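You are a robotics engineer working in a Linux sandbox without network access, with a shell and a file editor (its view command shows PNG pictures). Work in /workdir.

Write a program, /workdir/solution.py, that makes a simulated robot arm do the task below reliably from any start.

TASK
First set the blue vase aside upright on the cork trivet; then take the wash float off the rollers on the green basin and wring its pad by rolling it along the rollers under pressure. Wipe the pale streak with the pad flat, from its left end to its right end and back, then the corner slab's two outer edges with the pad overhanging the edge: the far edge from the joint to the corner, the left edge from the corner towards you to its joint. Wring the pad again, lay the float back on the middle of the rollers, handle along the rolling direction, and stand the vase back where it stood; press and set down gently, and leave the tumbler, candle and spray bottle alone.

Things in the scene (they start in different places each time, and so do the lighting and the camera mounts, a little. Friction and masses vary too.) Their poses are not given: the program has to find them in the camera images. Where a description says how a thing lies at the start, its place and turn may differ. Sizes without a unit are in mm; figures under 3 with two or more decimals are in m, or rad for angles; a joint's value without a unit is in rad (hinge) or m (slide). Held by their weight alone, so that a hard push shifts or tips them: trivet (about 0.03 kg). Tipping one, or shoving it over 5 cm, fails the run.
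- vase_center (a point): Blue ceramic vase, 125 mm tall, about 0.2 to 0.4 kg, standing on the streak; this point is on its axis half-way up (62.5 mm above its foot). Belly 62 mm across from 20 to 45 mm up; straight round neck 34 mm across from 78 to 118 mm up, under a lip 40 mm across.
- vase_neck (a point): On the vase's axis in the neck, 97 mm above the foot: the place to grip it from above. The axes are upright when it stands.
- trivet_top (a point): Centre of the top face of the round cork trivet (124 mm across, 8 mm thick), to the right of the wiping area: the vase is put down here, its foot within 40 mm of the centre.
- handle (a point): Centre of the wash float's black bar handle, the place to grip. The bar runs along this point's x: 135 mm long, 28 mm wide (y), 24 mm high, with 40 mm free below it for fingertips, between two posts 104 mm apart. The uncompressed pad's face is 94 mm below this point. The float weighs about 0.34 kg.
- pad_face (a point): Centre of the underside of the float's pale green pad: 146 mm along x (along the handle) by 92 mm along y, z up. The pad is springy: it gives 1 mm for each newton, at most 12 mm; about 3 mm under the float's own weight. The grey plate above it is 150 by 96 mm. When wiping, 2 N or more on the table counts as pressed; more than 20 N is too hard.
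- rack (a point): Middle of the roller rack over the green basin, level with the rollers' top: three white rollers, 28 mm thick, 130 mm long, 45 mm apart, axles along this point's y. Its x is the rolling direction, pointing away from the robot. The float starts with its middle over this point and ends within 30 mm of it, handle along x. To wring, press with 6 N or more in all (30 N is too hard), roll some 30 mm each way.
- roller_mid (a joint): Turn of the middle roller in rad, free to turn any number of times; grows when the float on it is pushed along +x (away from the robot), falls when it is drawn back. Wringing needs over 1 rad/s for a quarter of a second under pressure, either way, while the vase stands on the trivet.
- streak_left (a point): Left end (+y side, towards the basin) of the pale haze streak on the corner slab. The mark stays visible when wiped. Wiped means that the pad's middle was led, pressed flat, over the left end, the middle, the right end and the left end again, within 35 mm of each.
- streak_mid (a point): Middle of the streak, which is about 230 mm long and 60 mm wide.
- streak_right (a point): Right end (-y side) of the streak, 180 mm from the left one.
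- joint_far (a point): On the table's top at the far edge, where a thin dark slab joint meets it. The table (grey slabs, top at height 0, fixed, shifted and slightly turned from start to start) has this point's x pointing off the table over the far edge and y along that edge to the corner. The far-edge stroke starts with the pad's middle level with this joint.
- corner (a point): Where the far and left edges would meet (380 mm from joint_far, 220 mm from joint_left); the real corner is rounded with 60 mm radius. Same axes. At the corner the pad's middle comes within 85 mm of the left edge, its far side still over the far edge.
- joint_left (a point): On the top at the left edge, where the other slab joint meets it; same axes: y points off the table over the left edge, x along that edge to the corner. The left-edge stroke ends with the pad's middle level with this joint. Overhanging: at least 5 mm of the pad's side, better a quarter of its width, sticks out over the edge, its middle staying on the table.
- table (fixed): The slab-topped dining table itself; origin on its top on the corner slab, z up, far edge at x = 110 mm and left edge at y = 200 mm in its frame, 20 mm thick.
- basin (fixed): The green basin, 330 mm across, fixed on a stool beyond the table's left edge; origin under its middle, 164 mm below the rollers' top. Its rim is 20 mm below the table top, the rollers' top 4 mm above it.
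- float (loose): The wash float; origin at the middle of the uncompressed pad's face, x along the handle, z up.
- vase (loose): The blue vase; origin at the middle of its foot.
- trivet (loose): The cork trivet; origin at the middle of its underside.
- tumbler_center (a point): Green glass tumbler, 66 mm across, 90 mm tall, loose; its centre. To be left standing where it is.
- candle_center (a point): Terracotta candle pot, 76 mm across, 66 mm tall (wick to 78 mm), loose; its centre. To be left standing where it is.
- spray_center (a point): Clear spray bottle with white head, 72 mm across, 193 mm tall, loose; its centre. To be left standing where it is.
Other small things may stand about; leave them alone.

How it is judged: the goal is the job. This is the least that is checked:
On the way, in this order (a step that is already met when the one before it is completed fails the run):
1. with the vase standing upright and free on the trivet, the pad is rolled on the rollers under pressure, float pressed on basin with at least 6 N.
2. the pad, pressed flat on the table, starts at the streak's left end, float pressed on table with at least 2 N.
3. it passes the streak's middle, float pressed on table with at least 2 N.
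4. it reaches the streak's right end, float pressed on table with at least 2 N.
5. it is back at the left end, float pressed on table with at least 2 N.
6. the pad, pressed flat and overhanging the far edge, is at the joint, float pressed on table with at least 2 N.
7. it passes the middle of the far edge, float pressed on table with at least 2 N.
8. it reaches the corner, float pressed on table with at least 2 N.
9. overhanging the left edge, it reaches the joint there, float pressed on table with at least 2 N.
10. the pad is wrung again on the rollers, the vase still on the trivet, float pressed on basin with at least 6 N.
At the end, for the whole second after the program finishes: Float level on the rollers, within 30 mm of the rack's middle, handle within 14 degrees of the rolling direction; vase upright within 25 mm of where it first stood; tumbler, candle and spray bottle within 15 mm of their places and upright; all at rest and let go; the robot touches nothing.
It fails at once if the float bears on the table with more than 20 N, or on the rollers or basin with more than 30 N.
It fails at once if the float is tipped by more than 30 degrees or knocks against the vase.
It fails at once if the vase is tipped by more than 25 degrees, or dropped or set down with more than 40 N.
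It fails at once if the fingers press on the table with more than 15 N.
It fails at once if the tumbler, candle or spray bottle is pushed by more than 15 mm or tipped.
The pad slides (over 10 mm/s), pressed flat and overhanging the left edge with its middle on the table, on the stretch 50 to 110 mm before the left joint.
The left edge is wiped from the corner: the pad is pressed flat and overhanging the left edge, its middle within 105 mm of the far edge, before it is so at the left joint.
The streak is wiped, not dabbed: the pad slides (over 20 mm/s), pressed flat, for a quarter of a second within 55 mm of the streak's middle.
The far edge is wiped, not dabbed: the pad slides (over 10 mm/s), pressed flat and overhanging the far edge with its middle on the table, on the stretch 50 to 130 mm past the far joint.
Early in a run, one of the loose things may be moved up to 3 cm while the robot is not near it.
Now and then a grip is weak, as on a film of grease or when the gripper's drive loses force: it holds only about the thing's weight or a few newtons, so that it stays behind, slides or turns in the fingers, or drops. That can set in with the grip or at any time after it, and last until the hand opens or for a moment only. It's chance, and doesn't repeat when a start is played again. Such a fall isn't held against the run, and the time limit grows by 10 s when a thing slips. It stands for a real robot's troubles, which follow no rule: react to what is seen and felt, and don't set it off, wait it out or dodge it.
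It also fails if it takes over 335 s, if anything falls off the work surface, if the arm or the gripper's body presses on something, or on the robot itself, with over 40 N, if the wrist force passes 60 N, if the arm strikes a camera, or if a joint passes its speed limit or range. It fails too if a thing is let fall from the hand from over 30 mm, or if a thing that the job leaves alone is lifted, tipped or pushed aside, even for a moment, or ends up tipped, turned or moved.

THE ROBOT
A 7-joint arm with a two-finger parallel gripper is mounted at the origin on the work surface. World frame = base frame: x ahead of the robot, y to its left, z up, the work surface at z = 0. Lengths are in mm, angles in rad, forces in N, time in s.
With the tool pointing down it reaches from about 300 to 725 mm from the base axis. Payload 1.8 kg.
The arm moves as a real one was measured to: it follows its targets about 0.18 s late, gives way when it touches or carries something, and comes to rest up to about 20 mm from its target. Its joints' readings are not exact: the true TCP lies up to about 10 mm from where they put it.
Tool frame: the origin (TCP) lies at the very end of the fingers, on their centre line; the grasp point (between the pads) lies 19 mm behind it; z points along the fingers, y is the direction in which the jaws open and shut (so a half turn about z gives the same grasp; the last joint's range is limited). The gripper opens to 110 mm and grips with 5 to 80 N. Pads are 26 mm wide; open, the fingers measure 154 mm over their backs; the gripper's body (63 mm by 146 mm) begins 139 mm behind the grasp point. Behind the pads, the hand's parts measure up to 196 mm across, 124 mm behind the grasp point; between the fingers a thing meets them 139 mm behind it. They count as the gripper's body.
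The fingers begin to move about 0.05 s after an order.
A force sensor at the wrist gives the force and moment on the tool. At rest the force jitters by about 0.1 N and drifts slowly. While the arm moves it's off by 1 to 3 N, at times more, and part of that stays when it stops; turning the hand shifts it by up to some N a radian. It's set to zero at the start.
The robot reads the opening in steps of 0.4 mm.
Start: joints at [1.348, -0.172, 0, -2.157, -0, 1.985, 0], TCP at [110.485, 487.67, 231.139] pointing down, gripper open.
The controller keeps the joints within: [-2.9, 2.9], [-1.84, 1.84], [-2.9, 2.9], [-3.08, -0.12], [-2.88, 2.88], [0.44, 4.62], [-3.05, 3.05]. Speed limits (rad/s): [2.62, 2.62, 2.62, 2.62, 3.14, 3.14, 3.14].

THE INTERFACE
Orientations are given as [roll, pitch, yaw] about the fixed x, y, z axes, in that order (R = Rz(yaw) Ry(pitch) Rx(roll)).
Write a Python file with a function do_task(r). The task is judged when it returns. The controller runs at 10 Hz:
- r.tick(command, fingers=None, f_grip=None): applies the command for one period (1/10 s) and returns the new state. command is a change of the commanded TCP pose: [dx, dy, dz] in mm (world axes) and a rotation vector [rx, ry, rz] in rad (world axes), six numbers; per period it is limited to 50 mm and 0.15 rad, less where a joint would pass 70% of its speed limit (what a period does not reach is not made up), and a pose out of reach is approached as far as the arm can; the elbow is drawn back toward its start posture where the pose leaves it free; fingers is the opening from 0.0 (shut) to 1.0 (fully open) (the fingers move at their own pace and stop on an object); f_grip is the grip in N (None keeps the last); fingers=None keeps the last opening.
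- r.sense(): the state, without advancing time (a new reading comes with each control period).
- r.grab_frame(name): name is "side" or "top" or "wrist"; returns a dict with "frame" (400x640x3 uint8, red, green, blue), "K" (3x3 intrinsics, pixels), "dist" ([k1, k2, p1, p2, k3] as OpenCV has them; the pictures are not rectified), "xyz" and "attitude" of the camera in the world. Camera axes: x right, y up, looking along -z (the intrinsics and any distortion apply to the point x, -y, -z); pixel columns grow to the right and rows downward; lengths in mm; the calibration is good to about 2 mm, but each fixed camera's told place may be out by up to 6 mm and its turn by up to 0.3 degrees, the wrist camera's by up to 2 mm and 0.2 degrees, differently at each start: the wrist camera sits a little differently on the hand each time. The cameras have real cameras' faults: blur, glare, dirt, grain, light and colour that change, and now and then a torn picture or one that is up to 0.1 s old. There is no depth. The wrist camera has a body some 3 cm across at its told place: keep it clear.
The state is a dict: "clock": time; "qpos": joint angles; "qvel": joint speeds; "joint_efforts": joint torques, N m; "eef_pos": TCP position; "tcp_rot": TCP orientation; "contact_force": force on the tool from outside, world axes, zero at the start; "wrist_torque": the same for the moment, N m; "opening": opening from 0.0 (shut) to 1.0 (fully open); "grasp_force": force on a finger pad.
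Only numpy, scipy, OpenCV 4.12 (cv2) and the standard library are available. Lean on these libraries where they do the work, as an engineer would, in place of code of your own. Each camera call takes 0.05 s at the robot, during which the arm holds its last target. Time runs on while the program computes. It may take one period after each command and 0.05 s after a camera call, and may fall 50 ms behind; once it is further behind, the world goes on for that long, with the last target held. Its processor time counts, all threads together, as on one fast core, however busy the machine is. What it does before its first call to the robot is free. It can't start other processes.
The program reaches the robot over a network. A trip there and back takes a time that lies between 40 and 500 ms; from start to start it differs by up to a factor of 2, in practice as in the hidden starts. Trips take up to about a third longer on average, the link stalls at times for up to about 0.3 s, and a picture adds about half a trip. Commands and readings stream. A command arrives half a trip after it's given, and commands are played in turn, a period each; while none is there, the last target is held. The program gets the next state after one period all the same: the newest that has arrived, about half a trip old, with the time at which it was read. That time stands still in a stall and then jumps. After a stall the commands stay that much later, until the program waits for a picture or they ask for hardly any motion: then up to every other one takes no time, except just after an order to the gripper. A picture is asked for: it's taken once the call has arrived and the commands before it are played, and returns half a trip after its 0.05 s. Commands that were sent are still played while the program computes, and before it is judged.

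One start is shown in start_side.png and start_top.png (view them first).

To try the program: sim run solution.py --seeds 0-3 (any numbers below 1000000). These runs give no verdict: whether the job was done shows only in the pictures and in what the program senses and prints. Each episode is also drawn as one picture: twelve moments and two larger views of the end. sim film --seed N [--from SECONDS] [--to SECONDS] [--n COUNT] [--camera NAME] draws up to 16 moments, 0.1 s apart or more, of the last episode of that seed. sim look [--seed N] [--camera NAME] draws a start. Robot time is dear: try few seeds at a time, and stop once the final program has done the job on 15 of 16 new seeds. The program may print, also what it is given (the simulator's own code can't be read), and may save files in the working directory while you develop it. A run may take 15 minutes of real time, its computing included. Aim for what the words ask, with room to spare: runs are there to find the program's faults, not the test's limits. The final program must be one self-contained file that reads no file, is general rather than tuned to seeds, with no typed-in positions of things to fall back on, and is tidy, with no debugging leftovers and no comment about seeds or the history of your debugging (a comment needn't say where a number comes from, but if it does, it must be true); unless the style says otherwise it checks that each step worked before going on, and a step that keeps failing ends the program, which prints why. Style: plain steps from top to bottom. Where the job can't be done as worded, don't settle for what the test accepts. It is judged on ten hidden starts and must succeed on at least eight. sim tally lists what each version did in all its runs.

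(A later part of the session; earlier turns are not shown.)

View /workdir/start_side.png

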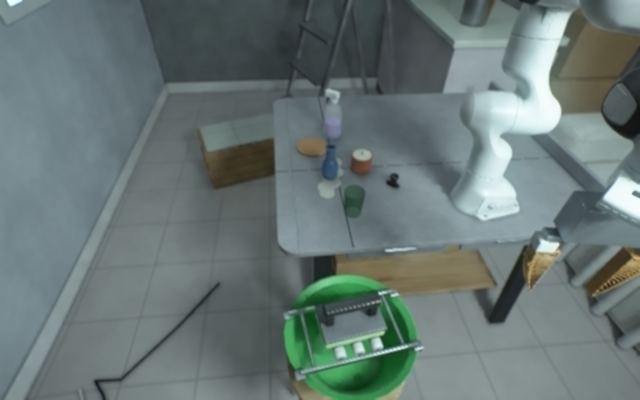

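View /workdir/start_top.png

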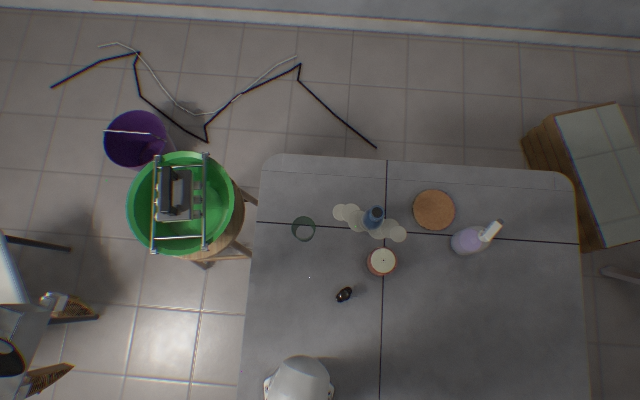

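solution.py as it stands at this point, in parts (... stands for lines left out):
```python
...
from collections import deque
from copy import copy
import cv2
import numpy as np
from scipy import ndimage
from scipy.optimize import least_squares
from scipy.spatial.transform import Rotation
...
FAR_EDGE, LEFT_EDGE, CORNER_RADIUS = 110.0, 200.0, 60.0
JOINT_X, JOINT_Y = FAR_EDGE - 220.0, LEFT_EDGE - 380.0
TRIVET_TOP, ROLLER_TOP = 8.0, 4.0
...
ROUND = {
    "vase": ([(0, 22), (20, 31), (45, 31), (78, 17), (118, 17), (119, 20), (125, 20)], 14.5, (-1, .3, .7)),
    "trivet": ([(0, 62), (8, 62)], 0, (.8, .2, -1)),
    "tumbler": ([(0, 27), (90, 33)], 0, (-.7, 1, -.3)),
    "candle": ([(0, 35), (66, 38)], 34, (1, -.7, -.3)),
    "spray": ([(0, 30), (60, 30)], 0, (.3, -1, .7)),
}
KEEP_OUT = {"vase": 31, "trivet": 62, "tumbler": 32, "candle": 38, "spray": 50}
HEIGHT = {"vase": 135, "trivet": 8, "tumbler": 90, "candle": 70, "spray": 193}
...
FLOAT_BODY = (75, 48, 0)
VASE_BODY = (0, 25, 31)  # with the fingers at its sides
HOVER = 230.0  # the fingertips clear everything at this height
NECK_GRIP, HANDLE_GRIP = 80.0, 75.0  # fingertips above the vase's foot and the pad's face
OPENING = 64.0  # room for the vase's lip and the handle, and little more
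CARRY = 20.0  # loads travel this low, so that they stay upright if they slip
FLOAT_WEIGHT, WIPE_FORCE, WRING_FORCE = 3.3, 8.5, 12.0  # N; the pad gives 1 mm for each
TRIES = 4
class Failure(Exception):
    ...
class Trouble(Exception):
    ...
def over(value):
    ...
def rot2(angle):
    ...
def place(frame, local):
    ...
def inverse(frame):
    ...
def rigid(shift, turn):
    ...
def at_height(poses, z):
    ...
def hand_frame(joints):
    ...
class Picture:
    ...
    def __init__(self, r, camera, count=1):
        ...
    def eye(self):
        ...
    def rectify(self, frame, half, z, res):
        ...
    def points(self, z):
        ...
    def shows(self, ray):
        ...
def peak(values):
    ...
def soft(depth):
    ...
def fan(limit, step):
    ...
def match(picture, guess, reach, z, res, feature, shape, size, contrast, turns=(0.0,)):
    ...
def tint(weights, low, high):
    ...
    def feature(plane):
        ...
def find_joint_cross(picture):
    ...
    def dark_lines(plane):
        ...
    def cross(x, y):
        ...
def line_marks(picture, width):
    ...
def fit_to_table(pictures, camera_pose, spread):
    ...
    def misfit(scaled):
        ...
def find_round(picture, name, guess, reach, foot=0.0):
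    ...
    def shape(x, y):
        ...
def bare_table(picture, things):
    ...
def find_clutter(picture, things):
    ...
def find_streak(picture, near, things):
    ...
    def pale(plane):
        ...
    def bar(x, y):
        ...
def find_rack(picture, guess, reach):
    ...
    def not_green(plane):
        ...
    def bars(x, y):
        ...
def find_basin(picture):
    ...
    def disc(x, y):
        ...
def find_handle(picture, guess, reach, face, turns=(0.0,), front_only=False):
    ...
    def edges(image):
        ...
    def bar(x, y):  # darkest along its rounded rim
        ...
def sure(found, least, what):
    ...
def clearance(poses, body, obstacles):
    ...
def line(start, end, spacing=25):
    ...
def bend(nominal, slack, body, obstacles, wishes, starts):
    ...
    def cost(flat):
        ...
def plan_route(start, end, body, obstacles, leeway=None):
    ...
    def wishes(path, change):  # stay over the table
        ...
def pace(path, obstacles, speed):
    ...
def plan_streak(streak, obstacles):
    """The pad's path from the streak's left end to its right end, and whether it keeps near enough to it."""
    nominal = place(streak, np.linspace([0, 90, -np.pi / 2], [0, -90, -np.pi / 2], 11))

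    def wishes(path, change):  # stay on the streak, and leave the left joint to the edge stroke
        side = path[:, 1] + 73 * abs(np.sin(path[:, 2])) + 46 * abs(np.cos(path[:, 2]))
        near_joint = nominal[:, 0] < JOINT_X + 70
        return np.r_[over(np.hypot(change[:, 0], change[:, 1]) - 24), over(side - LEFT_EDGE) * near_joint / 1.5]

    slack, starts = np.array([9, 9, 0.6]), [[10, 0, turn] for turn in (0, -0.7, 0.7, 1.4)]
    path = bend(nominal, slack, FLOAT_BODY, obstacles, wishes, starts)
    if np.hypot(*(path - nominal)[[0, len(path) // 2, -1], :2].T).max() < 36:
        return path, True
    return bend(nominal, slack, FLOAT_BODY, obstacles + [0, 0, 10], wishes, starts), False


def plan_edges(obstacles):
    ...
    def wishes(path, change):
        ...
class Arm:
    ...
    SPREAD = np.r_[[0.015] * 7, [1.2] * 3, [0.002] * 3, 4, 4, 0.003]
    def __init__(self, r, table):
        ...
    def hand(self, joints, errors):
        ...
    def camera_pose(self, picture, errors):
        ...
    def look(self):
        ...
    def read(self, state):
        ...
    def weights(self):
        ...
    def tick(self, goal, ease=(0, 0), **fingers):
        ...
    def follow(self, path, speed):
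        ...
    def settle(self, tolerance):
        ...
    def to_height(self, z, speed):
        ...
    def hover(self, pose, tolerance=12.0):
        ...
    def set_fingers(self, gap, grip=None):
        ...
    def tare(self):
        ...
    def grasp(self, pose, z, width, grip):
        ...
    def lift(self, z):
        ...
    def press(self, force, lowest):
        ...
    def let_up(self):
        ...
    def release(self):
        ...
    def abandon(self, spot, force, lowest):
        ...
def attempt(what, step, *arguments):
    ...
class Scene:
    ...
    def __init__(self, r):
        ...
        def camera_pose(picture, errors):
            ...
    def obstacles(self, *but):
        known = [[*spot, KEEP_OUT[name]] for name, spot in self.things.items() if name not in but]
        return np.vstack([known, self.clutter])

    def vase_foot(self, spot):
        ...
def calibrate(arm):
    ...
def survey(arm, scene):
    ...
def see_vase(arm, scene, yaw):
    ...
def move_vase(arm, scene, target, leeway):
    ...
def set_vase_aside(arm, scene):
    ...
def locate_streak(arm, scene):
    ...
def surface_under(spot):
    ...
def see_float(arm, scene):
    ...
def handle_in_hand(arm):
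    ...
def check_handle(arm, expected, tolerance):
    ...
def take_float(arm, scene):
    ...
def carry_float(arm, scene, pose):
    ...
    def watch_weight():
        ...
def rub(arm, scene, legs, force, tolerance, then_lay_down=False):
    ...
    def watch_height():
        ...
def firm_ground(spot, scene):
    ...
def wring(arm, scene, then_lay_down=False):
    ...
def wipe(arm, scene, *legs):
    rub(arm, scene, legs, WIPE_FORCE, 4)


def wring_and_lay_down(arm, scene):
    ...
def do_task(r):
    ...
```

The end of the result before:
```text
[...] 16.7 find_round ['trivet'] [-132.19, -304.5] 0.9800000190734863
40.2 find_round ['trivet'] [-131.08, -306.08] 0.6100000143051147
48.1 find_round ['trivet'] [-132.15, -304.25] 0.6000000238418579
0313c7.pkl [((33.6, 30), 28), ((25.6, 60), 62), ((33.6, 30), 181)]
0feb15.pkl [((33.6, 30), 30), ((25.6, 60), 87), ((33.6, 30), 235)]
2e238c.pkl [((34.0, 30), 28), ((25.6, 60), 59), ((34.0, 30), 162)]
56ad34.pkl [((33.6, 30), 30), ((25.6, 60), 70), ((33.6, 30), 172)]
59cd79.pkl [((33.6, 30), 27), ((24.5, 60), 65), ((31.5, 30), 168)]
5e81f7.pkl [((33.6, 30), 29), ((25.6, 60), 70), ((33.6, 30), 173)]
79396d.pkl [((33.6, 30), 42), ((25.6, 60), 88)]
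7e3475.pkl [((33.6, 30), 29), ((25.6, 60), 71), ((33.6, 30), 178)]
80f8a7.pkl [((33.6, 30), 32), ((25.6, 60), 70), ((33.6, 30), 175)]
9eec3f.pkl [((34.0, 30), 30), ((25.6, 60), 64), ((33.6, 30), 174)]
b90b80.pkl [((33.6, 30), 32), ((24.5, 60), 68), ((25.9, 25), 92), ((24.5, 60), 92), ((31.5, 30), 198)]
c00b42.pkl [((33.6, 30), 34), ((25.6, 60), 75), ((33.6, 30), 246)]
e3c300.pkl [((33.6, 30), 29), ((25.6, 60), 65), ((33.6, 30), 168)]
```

```bash
cd /workdir; python3 - <<'E'
s=open('solution.py').read()
def rep(a,b):
    global s
    assert s.count(a)==1,(s.count(a),a); s=s.replace(a,b)
rep("WIPE_FORCE, 4)","WIPE_FORCE, 2.5)")
rep(".max() < 36:",".max() < 35:")
rep('''        known = [[*spot, KEEP_OUT[name]] for name, spot in self.things.items() if name not in but]
        return np.vstack([known, self.clutter])
''','''        """Rows of (x, y, radius). The flat trivet needs less of a margin than what can be tipped."""
        radii = {**RADIUS, "trivet": RADIUS["trivet"] - 4}
        known = [[*spot, radii[name]] for name, spot in self.things.items() if name not in but]
        return np.vstack([known, self.clutter])
''')
s=s.replace("KEEP_OUT","RADIUS")
open('solution.py','w').write(s)
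E
sed -i 's/KEEP_OUT/RADIUS/g' dev/judge.py; cat -n solution.py; awk 'length>120' solution.py
```

```text
     1	"""Set the vase aside, wring the float, wipe the streak and the two edges, and put everything back.
     2	
     3	All positions are in the table's frame, in mm and rad. A flat pose is (x, y, yaw); the hand always
     4	points down, so its pose is (x, y, z, yaw).
     5	"""
     6	from collections import deque
     7	from copy import copy
     8	
     9	import cv2
    10	import numpy as np
    11	from scipy import ndimage
    12	from scipy.optimize import least_squares
    13	from scipy.spatial.transform import Rotation
    14	
    15	cv2.setNumThreads(1)
    16	
    17	# The table's outer edges and slab joints.
    18	FAR_EDGE, LEFT_EDGE, CORNER_RADIUS = 110.0, 200.0, 60.0
    19	JOINT_X, JOINT_Y = FAR_EDGE - 220.0, LEFT_EDGE - 380.0
    20	TRIVET_TOP, ROLLER_TOP = 8.0, 4.0
    21	
    22	# Round things: outline as (height, radius), radius of a top in another colour, and the mix of
    23	# log red, green and blue that brings the body out against the grey table.
    24	ROUND = {
    25	    "vase": ([(0, 22), (20, 31), (45, 31), (78, 17), (118, 17), (119, 20), (125, 20)], 14.5, (-1, .3, .7)),
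    26	    "trivet": ([(0, 62), (8, 62)], 0, (.8, .2, -1)),
    27	    "tumbler": ([(0, 27), (90, 33)], 0, (-.7, 1, -.3)),
    28	    "candle": ([(0, 35), (66, 38)], 34, (1, -.7, -.3)),
    29	    "spray": ([(0, 30), (60, 30)], 0, (.3, -1, .7)),
    30	}
    31	RADIUS = {"vase": 31, "trivet": 62, "tumbler": 32, "candle": 38, "spray": 50}
    32	HEIGHT = {"vase": 135, "trivet": 8, "tumbler": 90, "candle": 70, "spray": 193}
    33	
    34	# What is carried, seen from above: half length, half width and rounding radius.
    35	FLOAT_BODY = (75, 48, 0)
    36	VASE_BODY = (0, 25, 31)  # with the fingers at its sides
    37	
    38	HOVER = 230.0  # the fingertips clear everything at this height
    39	NECK_GRIP, HANDLE_GRIP = 80.0, 75.0  # fingertips above the vase's foot and the pad's face
    40	OPENING = 64.0  # room for the vase's lip and the handle, and little more
    41	CARRY = 20.0  # loads travel this low, so that they stay upright if they slip
    42	FLOAT_WEIGHT, WIPE_FORCE, WRING_FORCE = 3.3, 8.5, 12.0  # N; the pad gives 1 mm for each
    43	TRIES = 4
    44	
    45	
    46	class Failure(Exception):
    47	    """The job cannot go on."""
    48	
    49	
    50	class Trouble(Exception):
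    51	    """A step went wrong and can be tried again."""
    52	
    53	
    54	# ---------------------------------------------------------------- geometry
    55	
    56	def over(value):
    57	    return np.maximum(value, 0)
    58	
    59	
    60	def rot2(angle):
    61	    c, s = np.cos(angle), np.sin(angle)
    62	    return np.array([[c, -s], [s, c]])
    63	
    64	
    65	def place(frame, local):
    66	    """Points or flat poses given in a flat frame, expressed in that frame's parent."""
    67	    out = np.array(local, float)
    68	    out[..., :2] = out[..., :2] @ rot2(frame[2]).T + frame[:2]
    69	    out[..., 2:] += frame[2]
    70	    return out
    71	
    72	
    73	def inverse(frame):
    74	    return np.r_[-np.asarray(frame[:2]) @ rot2(frame[2]), -frame[2]]
    75	
    76	
    77	def rigid(shift, turn):
    78	    """4x4 transform from a shift and a rotation vector."""
    79	    out = np.eye(4)
    80	    out[:3, :3], out[:3, 3] = cv2.Rodrigues(np.array(turn, float))[0], shift
    81	    return out
    82	
    83	
    84	def at_height(poses, z):
    85	    return np.insert(np.array(poses, float), 2, z, axis=-1)
    86	
    87	
    88	def hand_frame(joints):
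    89	    """The tool frame in the base frame, from the arm's modified Denavit-Hartenberg links."""
    90	    links = [(0, 333, 0), (0, 0, -1), (0, 316, 1), (82.5, 0, 1), (-82.5, 384, -1), (0, 0, 1), (88, 348.3, 1)]
    91	    out = np.eye(4)
    92	    for (a, d, sa), c, s in zip(links, np.cos(joints), np.sin(joints)):
    93	        ca = 1 - abs(sa)
    94	        out = out @ [[c, -s, 0, a], [s * ca, c * ca, -sa, -sa * d], [s * sa, c * sa, ca, ca * d], [0, 0, 0, 1]]
    95	    return out
    96	
    97	
    98	# ---------------------------------------------------------------- vision
    99	
   100	class Picture:
   101	    """A calibrated picture, kept as log colours so that light and tint become mere offsets."""
   102	
   103	    def __init__(self, r, camera, count=1):
   104	        shots = [r.grab_frame(camera) for _ in range(count)]
   105	        self.camera, self.K, self.dist = camera, shots[-1]["K"], shots[-1]["dist"]
   106	        self.log = np.log(np.median([shot["frame"] for shot in shots], axis=0).astype(np.float32) + 10)
   107	        turn = Rotation.from_euler("xyz", shots[-1]["attitude"]) * Rotation.from_euler("x", np.pi)
   108	        self.told = self.pose = rigid(shots[-1]["xyz"], turn.as_rotvec())
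   109	
   110	    @property
   111	    def eye(self):
   112	        return self.pose[:3, 3]
   113	
   114	    def rectify(self, frame, half, z, res):
   115	        """The plane at height z around a flat frame; rows count along its x, columns along its y."""
   116	        n = np.ceil(np.divide(half, res)).astype(int)
   117	        grid = np.zeros((3, 3))
   118	        grid[:2, :2] = res * rot2(frame[2])[:, ::-1]
   119	        grid[:, 2] = np.r_[place(frame, -n * res), z] - self.eye
   120	        to_grid = np.linalg.inv(self.pose[:3, :3].T @ grid)
   121	        u, v = cv2.initUndistortRectifyMap(self.K, self.dist, to_grid, np.eye(3),
   122	                                           (2 * n[1] + 1, 2 * n[0] + 1), cv2.CV_32FC1)
   123	        return cv2.remap(self.log, u, v, cv2.INTER_LINEAR, borderMode=cv2.BORDER_REPLICATE)
   124	
   125	    def points(self, z):
   126	        """Where each pixel's ray meets the plane at height z."""
   127	        rows, columns = self.log.shape[:2]
   128	        pixels = np.float32(np.mgrid[:columns, :rows].T).reshape(-1, 1, 2)
   129	        rays = np.c_[cv2.undistortPoints(pixels, self.K, self.dist)[:, 0], np.ones(len(pixels))] @ self.pose[:3, :3].T
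   130	        return (self.eye[:2] + rays[:, :2] * (z - self.eye[2]) / rays[:, 2:]).reshape(rows, columns, 2)
   131	
   132	    def shows(self, ray):
   133	        """Whether a ray (x, y, 1) lies inside the picture and clear of the open fingers."""
   134	        inside = abs(ray[0]) < 0.76 and abs(ray[1]) < 0.45
   135	        return inside and (self.camera != "wrist" or ray[1] < 0 or abs(ray[0]) < 0.19)
   136	
   137	
   138	def peak(values):
   139	    """Where the maximum lies, to a fraction of a sample."""
   140	    i = int(np.argmax(values))
   141	    if not 0 < i < len(values) - 1:
   142	        return float(i)
   143	    a, b, c = values[i - 1:i + 2]
   144	    return i + 0.5 * (a - c) / min(a - 2 * b + c, -1e-9)
   145	
   146	
   147	def soft(depth):
   148	    """1 inside a shape and 0 outside it, from the depth inside its outline."""
   149	    return np.clip(0.5 + depth / 2, 0, 1)
   150	
   151	
   152	def fan(limit, step):
   153	    return np.radians(np.arange(-limit, limit + step / 2, step))
   154	
   155	
   156	def match(picture, guess, reach, z, res, feature, shape, size, contrast, turns=(0.0,)):
   157	    """The flat pose near guess where shape(x, y) best fits feature(plane), and a score up to 1."""
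   158	    n = np.ceil(np.divide(size, res)).astype(int)
   159	    x, y = res * np.mgrid[-n[0]:n[0] + 1, -n[1]:n[1] + 1]
   160	    template = cv2.GaussianBlur(shape(x, y).astype(np.float32), (0, 0), 0.8)
   161	    poses, scores = [], []
   162	    for turn in turns:
   163	        frame = np.add(guess, [0, 0, turn])
   164	        plane = feature(picture.rectify(frame, np.add(size, reach), z, res)).astype(np.float32)
   165	        gain = cv2.matchTemplate(plane, template, cv2.TM_CCOEFF) / (template.var() * template.size)
   166	        score = cv2.matchTemplate(plane, template, cv2.TM_CCOEFF_NORMED) * np.clip(gain / contrast, 0, 1)
   167	        i, j = np.unravel_index(score.argmax(), score.shape)
   168	        shift = np.array([peak(score[:, j]), peak(score[i])]) - (np.array(score.shape) - 1) / 2
   169	        poses.append(place(frame, [*(res * shift), 0]))
   170	        scores.append(score[i, j])
   171	    pose = poses[int(np.argmax(scores))]
   172	    pose[2] = guess[2] + np.interp(peak(scores), range(len(turns)), turns)
   173	    return pose, max(scores)
   174	
   175	
   176	def tint(weights, low, high):
   177	    """Feature: a mix of the log colours, relative to the background."""
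   178	    def feature(plane):
   179	        mix = plane @ np.float32(weights)
   180	        return np.clip(mix - np.median(mix[::4, ::4]), low, high)
   181	    return feature
   182	
   183	
   184	def find_joint_cross(picture):
   185	    """The table's frame, roughly, from the cross of its two dark joints."""
   186	    def dark_lines(plane):
   187	        grey = cv2.GaussianBlur(plane.mean(axis=2), (0, 0), 0.7)
   188	        return np.minimum(cv2.morphologyEx(grey, cv2.MORPH_BLACKHAT, np.ones((5, 5))), 0.4)
   189	
   190	    def cross(x, y):
   191	        return soft(2.5 - np.minimum(abs(x), abs(y)))
   192	
   193	    below_camera = [picture.eye[0] + 200, picture.eye[1], 0]
   194	    pose, score = match(picture, below_camera, (200, 350), 0, 3.0, dark_lines, cross, (200, 250), 0.1, fan(12, 1))
   195	    return place(pose, [-JOINT_X, -JOINT_Y, 0]), score
   196	
   197	
   198	def line_marks(picture, width):
   199	    """Points seen on the joints and edges, as rows of (camera ray, axis, the line's level on that axis)."""
   200	    lines = [(0, JOINT_X, range(-420, 190, 20), True), (1, JOINT_Y, range(-260, 100, 20), True)]
   201	    if width < 20:  # a wide search would mistake things on the floor for the edges
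   202	        lines += [(0, FAR_EDGE, range(-420, 130, 20), False), (1, LEFT_EDGE, range(-260, 40, 20), False)]
   203	    half = (280, 440)
   204	    plane = picture.rectify(np.zeros(3), half, 0, 1.0).mean(axis=2)
   205	    marks = []
   206	    for axis, level, stations, is_joint in lines:
   207	        middle = int(level) + half[axis]
   208	        strip = np.moveaxis(plane, axis, 0)[middle - width - 8:middle + width + 9]
   209	        strip = ndimage.gaussian_filter1d(ndimage.uniform_filter1d(strip, 19, axis=1), 1.8, 0, order=1 + is_joint)
   210	        response = strip[8:-8] / 0.016 if is_joint else abs(strip[8:-8]) / 0.008
   211	        for station in stations:
   212	            profile = response[:, station + half[1 - axis]]
   213	            point = np.insert([float(station), 0], axis, level - width + peak(profile))
   214	            ray = (point - picture.eye) @ picture.pose[:3, :3]
   215	            if profile.max() > 1 and picture.shows(ray / ray[2]):
   216	                marks.append((*ray, axis, level))
   217	    return np.reshape(marks, (-1, 5))
   218	
   219	
   220	def fit_to_table(pictures, camera_pose, spread):
   221	    """The errors, of known spread, for which camera_pose(picture, errors) lays the pictures onto the table."""
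   222	    def misfit(scaled):
   223	        out = [scaled]
   224	        for picture, seen in zip(pictures, marks):
   225	            pose = camera_pose(picture, scaled * spread)
   226	            rays = seen[:, :3] @ pose[:3, :3].T
   227	            points = pose[:2, 3] - rays[:, :2] * pose[2, 3] / rays[:, 2:]
   228	            out.append(points[range(len(seen)), seen[:, 3].astype(int)] - seen[:, 4])
   229	        return np.concatenate(out)
   230	
   231	    scaled = np.zeros(len(spread))
   232	    for width in (35, 12, 5):
   233	        for picture in pictures:
   234	            picture.pose = camera_pose(picture, scaled * spread)
   235	        marks = [line_marks(picture, width) for picture in pictures]
   236	        fit = least_squares(misfit, scaled, loss="cauchy", f_scale=max(width / 6, 1.5), ftol=1e-4, max_nfev=25)
   237	        scaled = fit.x
   238	    agree = abs(fit.fun[len(spread):]) < 2
   239	    if agree.sum() < 22 * len(pictures) or agree.mean() < 0.6:
   240	        raise Trouble("the table's joints and edges do not fit the pictures")
   241	    return scaled * spread
   242	
   243	
   244	def find_round(picture, name, guess, reach, foot=0.0):
   245	    """Where an upright round thing stands, by its silhouette as this camera would see it, and a score."""
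   246	    outline, cap, weights = ROUND[name]
   247	    heights, radii = np.transpose(outline)
   248	    levels = np.linspace(0, heights[-1], 16)
   249	    z = foot + heights[-1] / 2
   250	    scales = (picture.eye[2] - z) / (picture.eye[2] - foot - levels)
   251	    rings = np.interp(levels, heights, radii) * scales
   252	
   253	    def shape(x, y):
   254	        away = np.hypot(x - lean[:, :1, None], y - lean[:, 1:, None])
   255	        body = soft((rings[:, None, None] - away).max(axis=0))
   256	        if name == "tumbler":  # clear where one looks through both its mouth and its bottom
   257	            return body - soft(np.minimum(rings[0] - away[0], rings[-1] - away[-1]) - 2)
   258	        return body - soft(cap * scales[-1] - away[-1]) if cap else body
   259	
   260	    spot = np.array(guess[:2], float)
   261	    for span, res in ((reach, 3.0), (15, 1.5), (6, 1.0)):
   262	        lean = np.outer(scales - 1, spot - picture.eye[:2])
   263	        size = abs(lean).max(axis=0) + rings.max() + 10
   264	        pose, score = match(picture, [*spot, 0], span, z, res, tint(weights, -0.05, 0.5), shape, size, 0.08)
   265	        spot = pose[:2]
   266	    return spot, score
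   267	
   268	
   269	def bare_table(picture, things):
   270	    """Each pixel's point on the table, and whether it shows the table's top rather than a known solid thing."""
   271	    points = picture.points(0)
   272	    x, y = points[..., 0], points[..., 1]
   273	    bare = (-330 < x) & (x < FAR_EDGE - 3) & (-560 < y) & (y < LEFT_EDGE - 3)
   274	    bare &= np.hypot(over(x - FAR_EDGE + CORNER_RADIUS), over(y - LEFT_EDGE + CORNER_RADIUS)) < CORNER_RADIUS - 3
   275	    for name, spot in things.items():
   276	        for z in np.linspace(0, HEIGHT[name], 5):
   277	            scale = picture.eye[2] / (picture.eye[2] - z)
   278	            cx, cy = picture.eye[:2] + (spot - picture.eye[:2]) * scale
   279	            bare &= (x - cx) ** 2 + (y - cy) ** 2 > ((RADIUS[name] + 5) * scale) ** 2
   280	    return points, bare
   281	
   282	
   283	def find_clutter(picture, things):
   284	    """Any other things on the table, by being very dark or strongly coloured, as rows of (x, y, radius)."""
   285	    points, bare = bare_table(picture, things)
   286	    unlike = cv2.GaussianBlur(picture.log, (0, 0), 1.0) - np.median(picture.log[bare], axis=0)
   287	    odd = bare & ((unlike.mean(axis=2) < -0.8) | (np.ptp(unlike, axis=2) > 0.45))
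   288	    labels, count = ndimage.label(ndimage.binary_opening(odd, np.ones((4, 4))))
   289	    circles = [cv2.minEnclosingCircle(np.float32(points[labels == i + 1])) for i in range(count)]
   290	    return np.reshape([[*centre, radius + 5] for centre, radius in circles], (-1, 3))
< truncated lines 291-569 >
...        """Lift what was just grasped, and feel that its weight comes along."""
   570	        self.to_height(z + 3, 50)
   571	        self.settle(7)
   572	        if self.force[2] > -0.9:
   573	            raise Trouble("the load stayed behind")
   574	        self.tare()
   575	
   576	    def press(self, force, lowest):
   577	        """Bear down until the surface pushes back with this force and keep it so; whether it did."""
   578	        self.push = force
   579	        for _ in range(80):
   580	            if self.force[2] > 0.75 * force or self.pose[2] < lowest:
   581	                break
   582	            self.tick(self.goal)
   583	        return self.force[2] > 0.75 * force
   584	
   585	    def let_up(self):
   586	        """Stop pressing, and take the strain out of the arm so that it does not spring when set free."""
   587	        self.push = self.watch = None
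   588	        goal = np.r_[self.goal[:2], max(self.goal[2], self.pose[2] - 4), self.goal[3]]
   589	        self.trail.extend([goal] * 10)
   590	        self.tick(goal, ease=3 * np.clip(self.force[:2], -3, 3))
   591	
   592	    def release(self):
   593	        """Let go, and rise clear."""
   594	        self.held = None
   595	        self.let_up()
   596	        if self.gap < OPENING - 5:
   597	            self.set_fingers(OPENING)
   598	        self.to_height(HOVER, 130)
   599	
   600	    def abandon(self, spot, force, lowest):
   601	        """After trouble: stop watching the grip, go to a spot, lower whatever is still held, and let go."""
   602	        self.held = None
   603	        try:
   604	            self.let_up()
   605	            if 15 < self.gap < 50:
   606	                self.follow([np.r_[spot, self.goal[2:]]], 60)
   607	                self.press(force, lowest)
   608	        finally:
   609	            self.release()
   610	
   611	
   612	# ---------------------------------------------------------------- the steps
   613	
   614	def attempt(what, step, *arguments):
   615	    """Do a step, trying again when it goes wrong."""
   616	    for _ in range(TRIES):
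   617	        try:
   618	            return step(*arguments)
   619	        except Trouble as trouble:
   620	            print(f"Trouble while {what}: {trouble}.")
   621	    raise Failure(f"{what} went wrong {TRIES} times")
   622	
   623	
   624	class Scene:
   625	    """What is known about the things, starting with the table and the rack as the top camera sees them."""
   626	
   627	    def __init__(self, r):
   628	        picture = Picture(r, "top", 3)
   629	        cross = sure(find_joint_cross(picture), 0.3, "the table's joints")
   630	
   631	        def camera_pose(picture, errors):
   632	            x, y, yaw = inverse(cross + errors[:3])
   633	            return rigid([x, y, errors[3]], [0, 0, yaw]) @ picture.told
   634	
   635	        errors = fit_to_table([picture], camera_pose, np.array([5, 5, 0.02, 4]))
   636	        self.table = cross + errors[:3]
   637	        self.top_pose = picture.pose = camera_pose(picture, errors)
   638	        self.rack = self.float = sure(find_basin(picture), 0.35, "the rack")
   639	        self.things, self.clutter, self.top_picture = {}, None, None
   640	        self.vase_home = None
   641	        self.handle_in_hand = self.pad_below_hand = None
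   642	
   643	    def obstacles(self, *but):
   644	        """Rows of (x, y, radius). The flat trivet needs less of a margin than what can be tipped."""
   645	        radii = {**RADIUS, "trivet": RADIUS["trivet"] - 4}
   646	        known = [[*spot, radii[name]] for name, spot in self.things.items() if name not in but]
   647	        return np.vstack([known, self.clutter])
   648	
   649	    def vase_foot(self, spot):
   650	        return TRIVET_TOP if np.hypot(*(spot - self.things["trivet"])) < 62 else 0.0
   651	
   652	
   653	def calibrate(arm):
   654	    """Find the errors of the joint readings from three wrist pictures of the table's lines."""
   655	    pictures = []
   656	    for view in ([JOINT_X + 70, JOINT_Y - 60, -0.3], [0, JOINT_Y + 100, -np.pi / 2], [-10, LEFT_EDGE - 130, 0]):
   657	        arm.hover(view, 25)
   658	        pictures.append(arm.look())
   659	    arm.errors = fit_to_table(pictures, arm.camera_pose, arm.SPREAD)
   660	
   661	
   662	def survey(arm, scene):
   663	    """From over the basin, find the rack with the wrist camera and the table's things with the top camera."""
   664	    arm.hover(place(scene.rack, [-45, 0, 0]))
   665	    scene.rack = sure(find_rack(arm.look(), scene.rack, 25), 0.4, "the rack")
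   666	    picture = scene.top_picture = Picture(arm.r, "top", 3)
   667	    picture.pose = scene.top_pose
   668	    for name in ROUND:
   669	        guess, reach = (scene.things[name], 45) if name in scene.things else ([-170, -220], (310, 420))
   670	        scene.things[name] = sure(find_round(picture, name, guess, reach), 0.33, f"the {name}")
   671	    scene.clutter = find_clutter(picture, scene.things)
   672	
   673	
   674	def see_vase(arm, scene, yaw):
   675	    """Find the vase from straight above."""
   676	    guess = scene.things["vase"]
   677	    arm.hover([*guess, yaw])
   678	    found = find_round(arm.look(), "vase", guess, 75, scene.vase_foot(guess))
   679	    scene.things["vase"] = sure(found, 0.55, "the vase standing upright")
   680	    return scene.things["vase"]
   681	
   682	
   683	def move_vase(arm, scene, target, leeway):
   684	    """Carry the vase by its neck to the target, or up to the leeway from it where there is more room."""
   685	    obstacles = scene.obstacles("vase", "trivet", "spray")
   686	    obstacles = np.vstack([obstacles, [*scene.things["spray"], 72]])  # its head is level with the fingers' wide roots
   687	    path = plan_route([*scene.things["vase"], 0], [*target, 0], VASE_BODY, obstacles, leeway)
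   688	    start, end = see_vase(arm, scene, path[0, 2]), path[-1, :2]
   689	    path[:, :2] += np.linspace(start - path[0, :2], 0, len(path))
   690	    if scene.vase_home is None:
   691	        scene.vase_home = start
   692	
   693	    try:
   694	        arm.grasp(path[0], scene.vase_foot(start) + NECK_GRIP, 34, 30)
   695	        arm.lift(CARRY + NECK_GRIP)
   696	        arm.follow(at_height(path, CARRY + NECK_GRIP + 3), 65)
   697	        arm.settle(4)
   698	        arm.tare()
   699	        if not arm.press(5, scene.vase_foot(end) + NECK_GRIP - 12):
   700	            raise Trouble("the vase met no support")
   701	        arm.release()
   702	    except Trouble:
   703	        spot = arm.pose[:2]
   704	        out = spot - scene.things["trivet"]
   705	        if 34 < np.hypot(*out) < 90 and arm.force[2] < 1.2:  # still borne, over the trivet's rim
   706	            spot = scene.things["trivet"] + out / np.hypot(*out) * (30 if np.hypot(*out) < 62 else 95)
   707	        scene.things["vase"] = spot
   708	        arm.abandon(spot, 2.2, scene.vase_foot(spot) + NECK_GRIP - 6)
   709	        raise
   710	
   711	    scene.things["vase"] = end
   712	    miss = np.hypot(*(see_vase(arm, scene, path[-1, 2]) - end))
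   713	    if miss > 12:
   714	        raise Trouble(f"the vase stands {miss:.0f} mm from where it should")
   715	
   716	
   717	def set_vase_aside(arm, scene):
   718	    things = scene.things
   719	    move_vase(arm, scene, things["trivet"], 16)
   720	    things["trivet"] = sure(find_round(arm.look(), "trivet", things["trivet"], 45), 0.3, "the trivet")
   721	    if np.hypot(*(things["vase"] - things["trivet"])) > 30:
   722	        raise Trouble("the vase is not on the middle of the trivet")
   723	
   724	
   725	def locate_streak(arm, scene):
   726	    """Find the streak with both cameras, since glare can hide it from either."""
   727	    arm.hover([scene.vase_home[0] - 70, scene.vase_home[1], 0])
   728	    close_up = arm.look()
   729	    survey(arm, scene)
   730	    found = [find_streak(picture, scene.vase_home, scene.things) for picture in (close_up, scene.top_picture)]
   731	    return sure(max(found, key=lambda streak: streak[1]), 0.45, "the streak")
   732	
   733	
   734	def surface_under(spot):
   735	    return ROLLER_TOP if spot[1] > LEFT_EDGE + 50 else 0.0
   736	
   737	
   738	def see_float(arm, scene):
   739	    """Find the float, lying free, from above."""
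   740	    guess = scene.float
   741	    arm.hover(place(guess, [-45, 0, 0]))
   742	    found = find_handle(arm.look(), guess, 70, surface_under(guess) - FLOAT_WEIGHT, fan(45, 3))
   743	    scene.float = sure(found, 0.3, "the float's handle")
   744	    return scene.float
   745	
   746	
   747	def handle_in_hand(arm):
   748	    """How far forward the handle lies in the hand, or None if it is gone or looks smaller for having sunk."""
   749	    picture = arm.look()
   750	    picture.pose = np.diag([1, -1, -1, 1]) @ picture.mount @ rigid(arm.errors[7:10], arm.errors[10:13])
   751	    (pose, score), (_, score_if_sunk) = [
   752	        find_handle(picture, np.zeros(3), (18, 4), -HANDLE_GRIP - sunk, front_only=True) for sunk in (4, 24)]
   753	    return pose[0] if score > max(0.3, score_if_sunk / 1.06) else None
   754	
   755	
   756	def check_handle(arm, expected, tolerance):
   757	    """The handle must lie in the hand as expected; a bad picture gets a second chance."""
   758	    for _ in range(2):
   759	        shift = handle_in_hand(arm)
   760	        if shift is not None and abs(shift - expected) < tolerance:
   761	            return shift
   762	    raise Trouble("the float does not lie right in the fingers")
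   763	
   764	
   765	def take_float(arm, scene):
   766	    pose = see_float(arm, scene)
   767	    arm.grasp(pose, surface_under(pose) - FLOAT_WEIGHT + HANDLE_GRIP, 28, 60)
   768	    scene.handle_in_hand = check_handle(arm, 0, 14)
   769	    scene.pad_below_hand = arm.pose[2] - surface_under(pose) + FLOAT_WEIGHT
   770	    arm.lift(CARRY + HANDLE_GRIP)
   771	
   772	
   773	def carry_float(arm, scene, pose):
   774	    """Carry the float low to a flat pose, stopping to make sure whenever its weight seems to be gone."""
   775	    def watch_weight():
   776	        if arm.force[2] > FLOAT_WEIGHT / 2:
   777	            arm.watch = None
   778	            arm.settle(12)
   779	            check_handle(arm, scene.handle_in_hand, 7)
   780	            arm.tare()
   781	            arm.watch = watch_weight
   782	
   783	    if np.hypot(*(arm.goal[:2] - pose[:2])) > 20:
   784	        check_handle(arm, scene.handle_in_hand, 7)
   785	    path = plan_route(arm.goal[[0, 1, 3]], pose, FLOAT_BODY, scene.obstacles())
   786	    arm.watch = watch_weight
   787	    arm.follow(at_height(path, CARRY + HANDLE_GRIP), pace(path, scene.obstacles(), 110))
   788	    arm.settle(6)
   789	    arm.watch = None
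   790	
   791	
   792	def rub(arm, scene, legs, force, tolerance, then_lay_down=False):
   793	    """Press the pad down where the first leg starts and lead it along the legs, taking the float if need be."""
   794	    surface = surface_under(legs[0][0])
   795	
   796	    def watch_height():
   797	        slid = surface + scene.pad_below_hand - np.clip(arm.force[2], 0, 12) - arm.pose[2]
   798	        if not -6 < slid < 9:
   799	            raise Trouble(f"the float has slid or turned in the fingers, by {slid:.0f} mm")
   800	
   801	    try:
   802	        if not arm.held:
   803	            take_float(arm, scene)
   804	        carry_float(arm, scene, legs[0][0])
   805	        arm.tare()
   806	        if not arm.press(force, surface + HANDLE_GRIP - 20):
   807	            raise Trouble("the pad cannot be pressed down")
   808	        arm.watch = watch_height
   809	        arm.settle(tolerance)
   810	        for leg in legs:
   811	            speeds = pace(leg, scene.obstacles(), 50)
   812	            middle = slice(len(leg) // 2, len(leg) // 2 + 2)
   813	            speeds[middle] = np.maximum(speeds[middle], 34)  # however tight, a wipe and not a dab
   814	            arm.follow(at_height(leg, 0), speeds)
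   815	            arm.settle(tolerance)
   816	        check_handle(arm, scene.handle_in_hand, 7)
   817	        if then_lay_down:
   818	            scene.float = arm.pose[[0, 1, 3]]
   819	            arm.release()
   820	        else:
   821	            arm.let_up()
   822	            arm.to_height(CARRY + HANDLE_GRIP, 50)
   823	            arm.settle(10)
   824	    except Trouble:
   825	        if arm.goal[2] < HOVER - 10:
   826	            spot = firm_ground(arm.pose[:2], scene) if 15 < arm.gap < 50 else arm.pose[:2]
   827	            scene.float = np.r_[spot, arm.pose[3]]
   828	            arm.abandon(spot, FLOAT_WEIGHT, surface_under(spot) + HANDLE_GRIP - 15)
   829	        raise
   830	
   831	
   832	def firm_ground(spot, scene):
   833	    """The nearest spot where the float can lie: on the table's top or on the rollers."""
   834	    on_table = np.minimum(spot, [FAR_EDGE - 28, LEFT_EDGE - 28])
   835	    return min(on_table, scene.rack[:2], key=lambda other: np.hypot(*(other - spot)))
   836	
   837	
   838	def wring(arm, scene, then_lay_down=False):
   839	    legs = [place(scene.rack, [[a, 0, 0], [b, 0, 0]]) for a, b in ((0, 32), (32, -32), (-32, 0))]
   840	    rub(arm, scene, legs, WRING_FORCE, 7, then_lay_down)
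   841	
   842	
   843	def wipe(arm, scene, *legs):
   844	    rub(arm, scene, legs, WIPE_FORCE, 2.5)
   845	
   846	
   847	def wring_and_lay_down(arm, scene):
   848	    wring(arm, scene, then_lay_down=True)
   849	    x, y, turn = place(inverse(scene.rack), see_float(arm, scene))
   850	    if np.hypot(x, y) > 16 or abs(turn) > 0.12:
   851	        raise Trouble(f"the float lies {np.hypot(x, y):.0f} mm and {turn:.2f} rad off the rack's middle")
   852	
   853	
   854	def do_task(r):
   855	    try:
   856	        scene = attempt("finding the table", Scene, r)
   857	        arm = Arm(r, scene.table)
   858	        attempt("calibrating the arm", calibrate, arm)
   859	        attempt("finding the things", survey, arm, scene)
   860	
   861	        attempt("setting the vase aside", set_vase_aside, arm, scene)
   862	
   863	        streak = attempt("finding the streak", locate_streak, arm, scene)
   864	        along_streak, reachable = plan_streak(streak, scene.obstacles())
   865	        along_edges = plan_edges(scene.obstacles())
   866	
   867	        attempt("wringing the pad", wring, arm, scene)
   868	        attempt("wiping the streak", wipe, arm, scene, along_streak, along_streak[::-1])
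   869	        attempt("wiping the edges", wipe, arm, scene, along_edges)
   870	        attempt("wringing the pad and laying the float back", wring_and_lay_down, arm, scene)
   871	
   872	        attempt("standing the vase back", move_vase, arm, scene, scene.vase_home, 0)
   873	        print("Done." if reachable else "Not all done: part of the streak cannot be wiped without pushing a thing.")
   874	    except Failure as why:
   875	        print(f"Stopped: {why}.")
```

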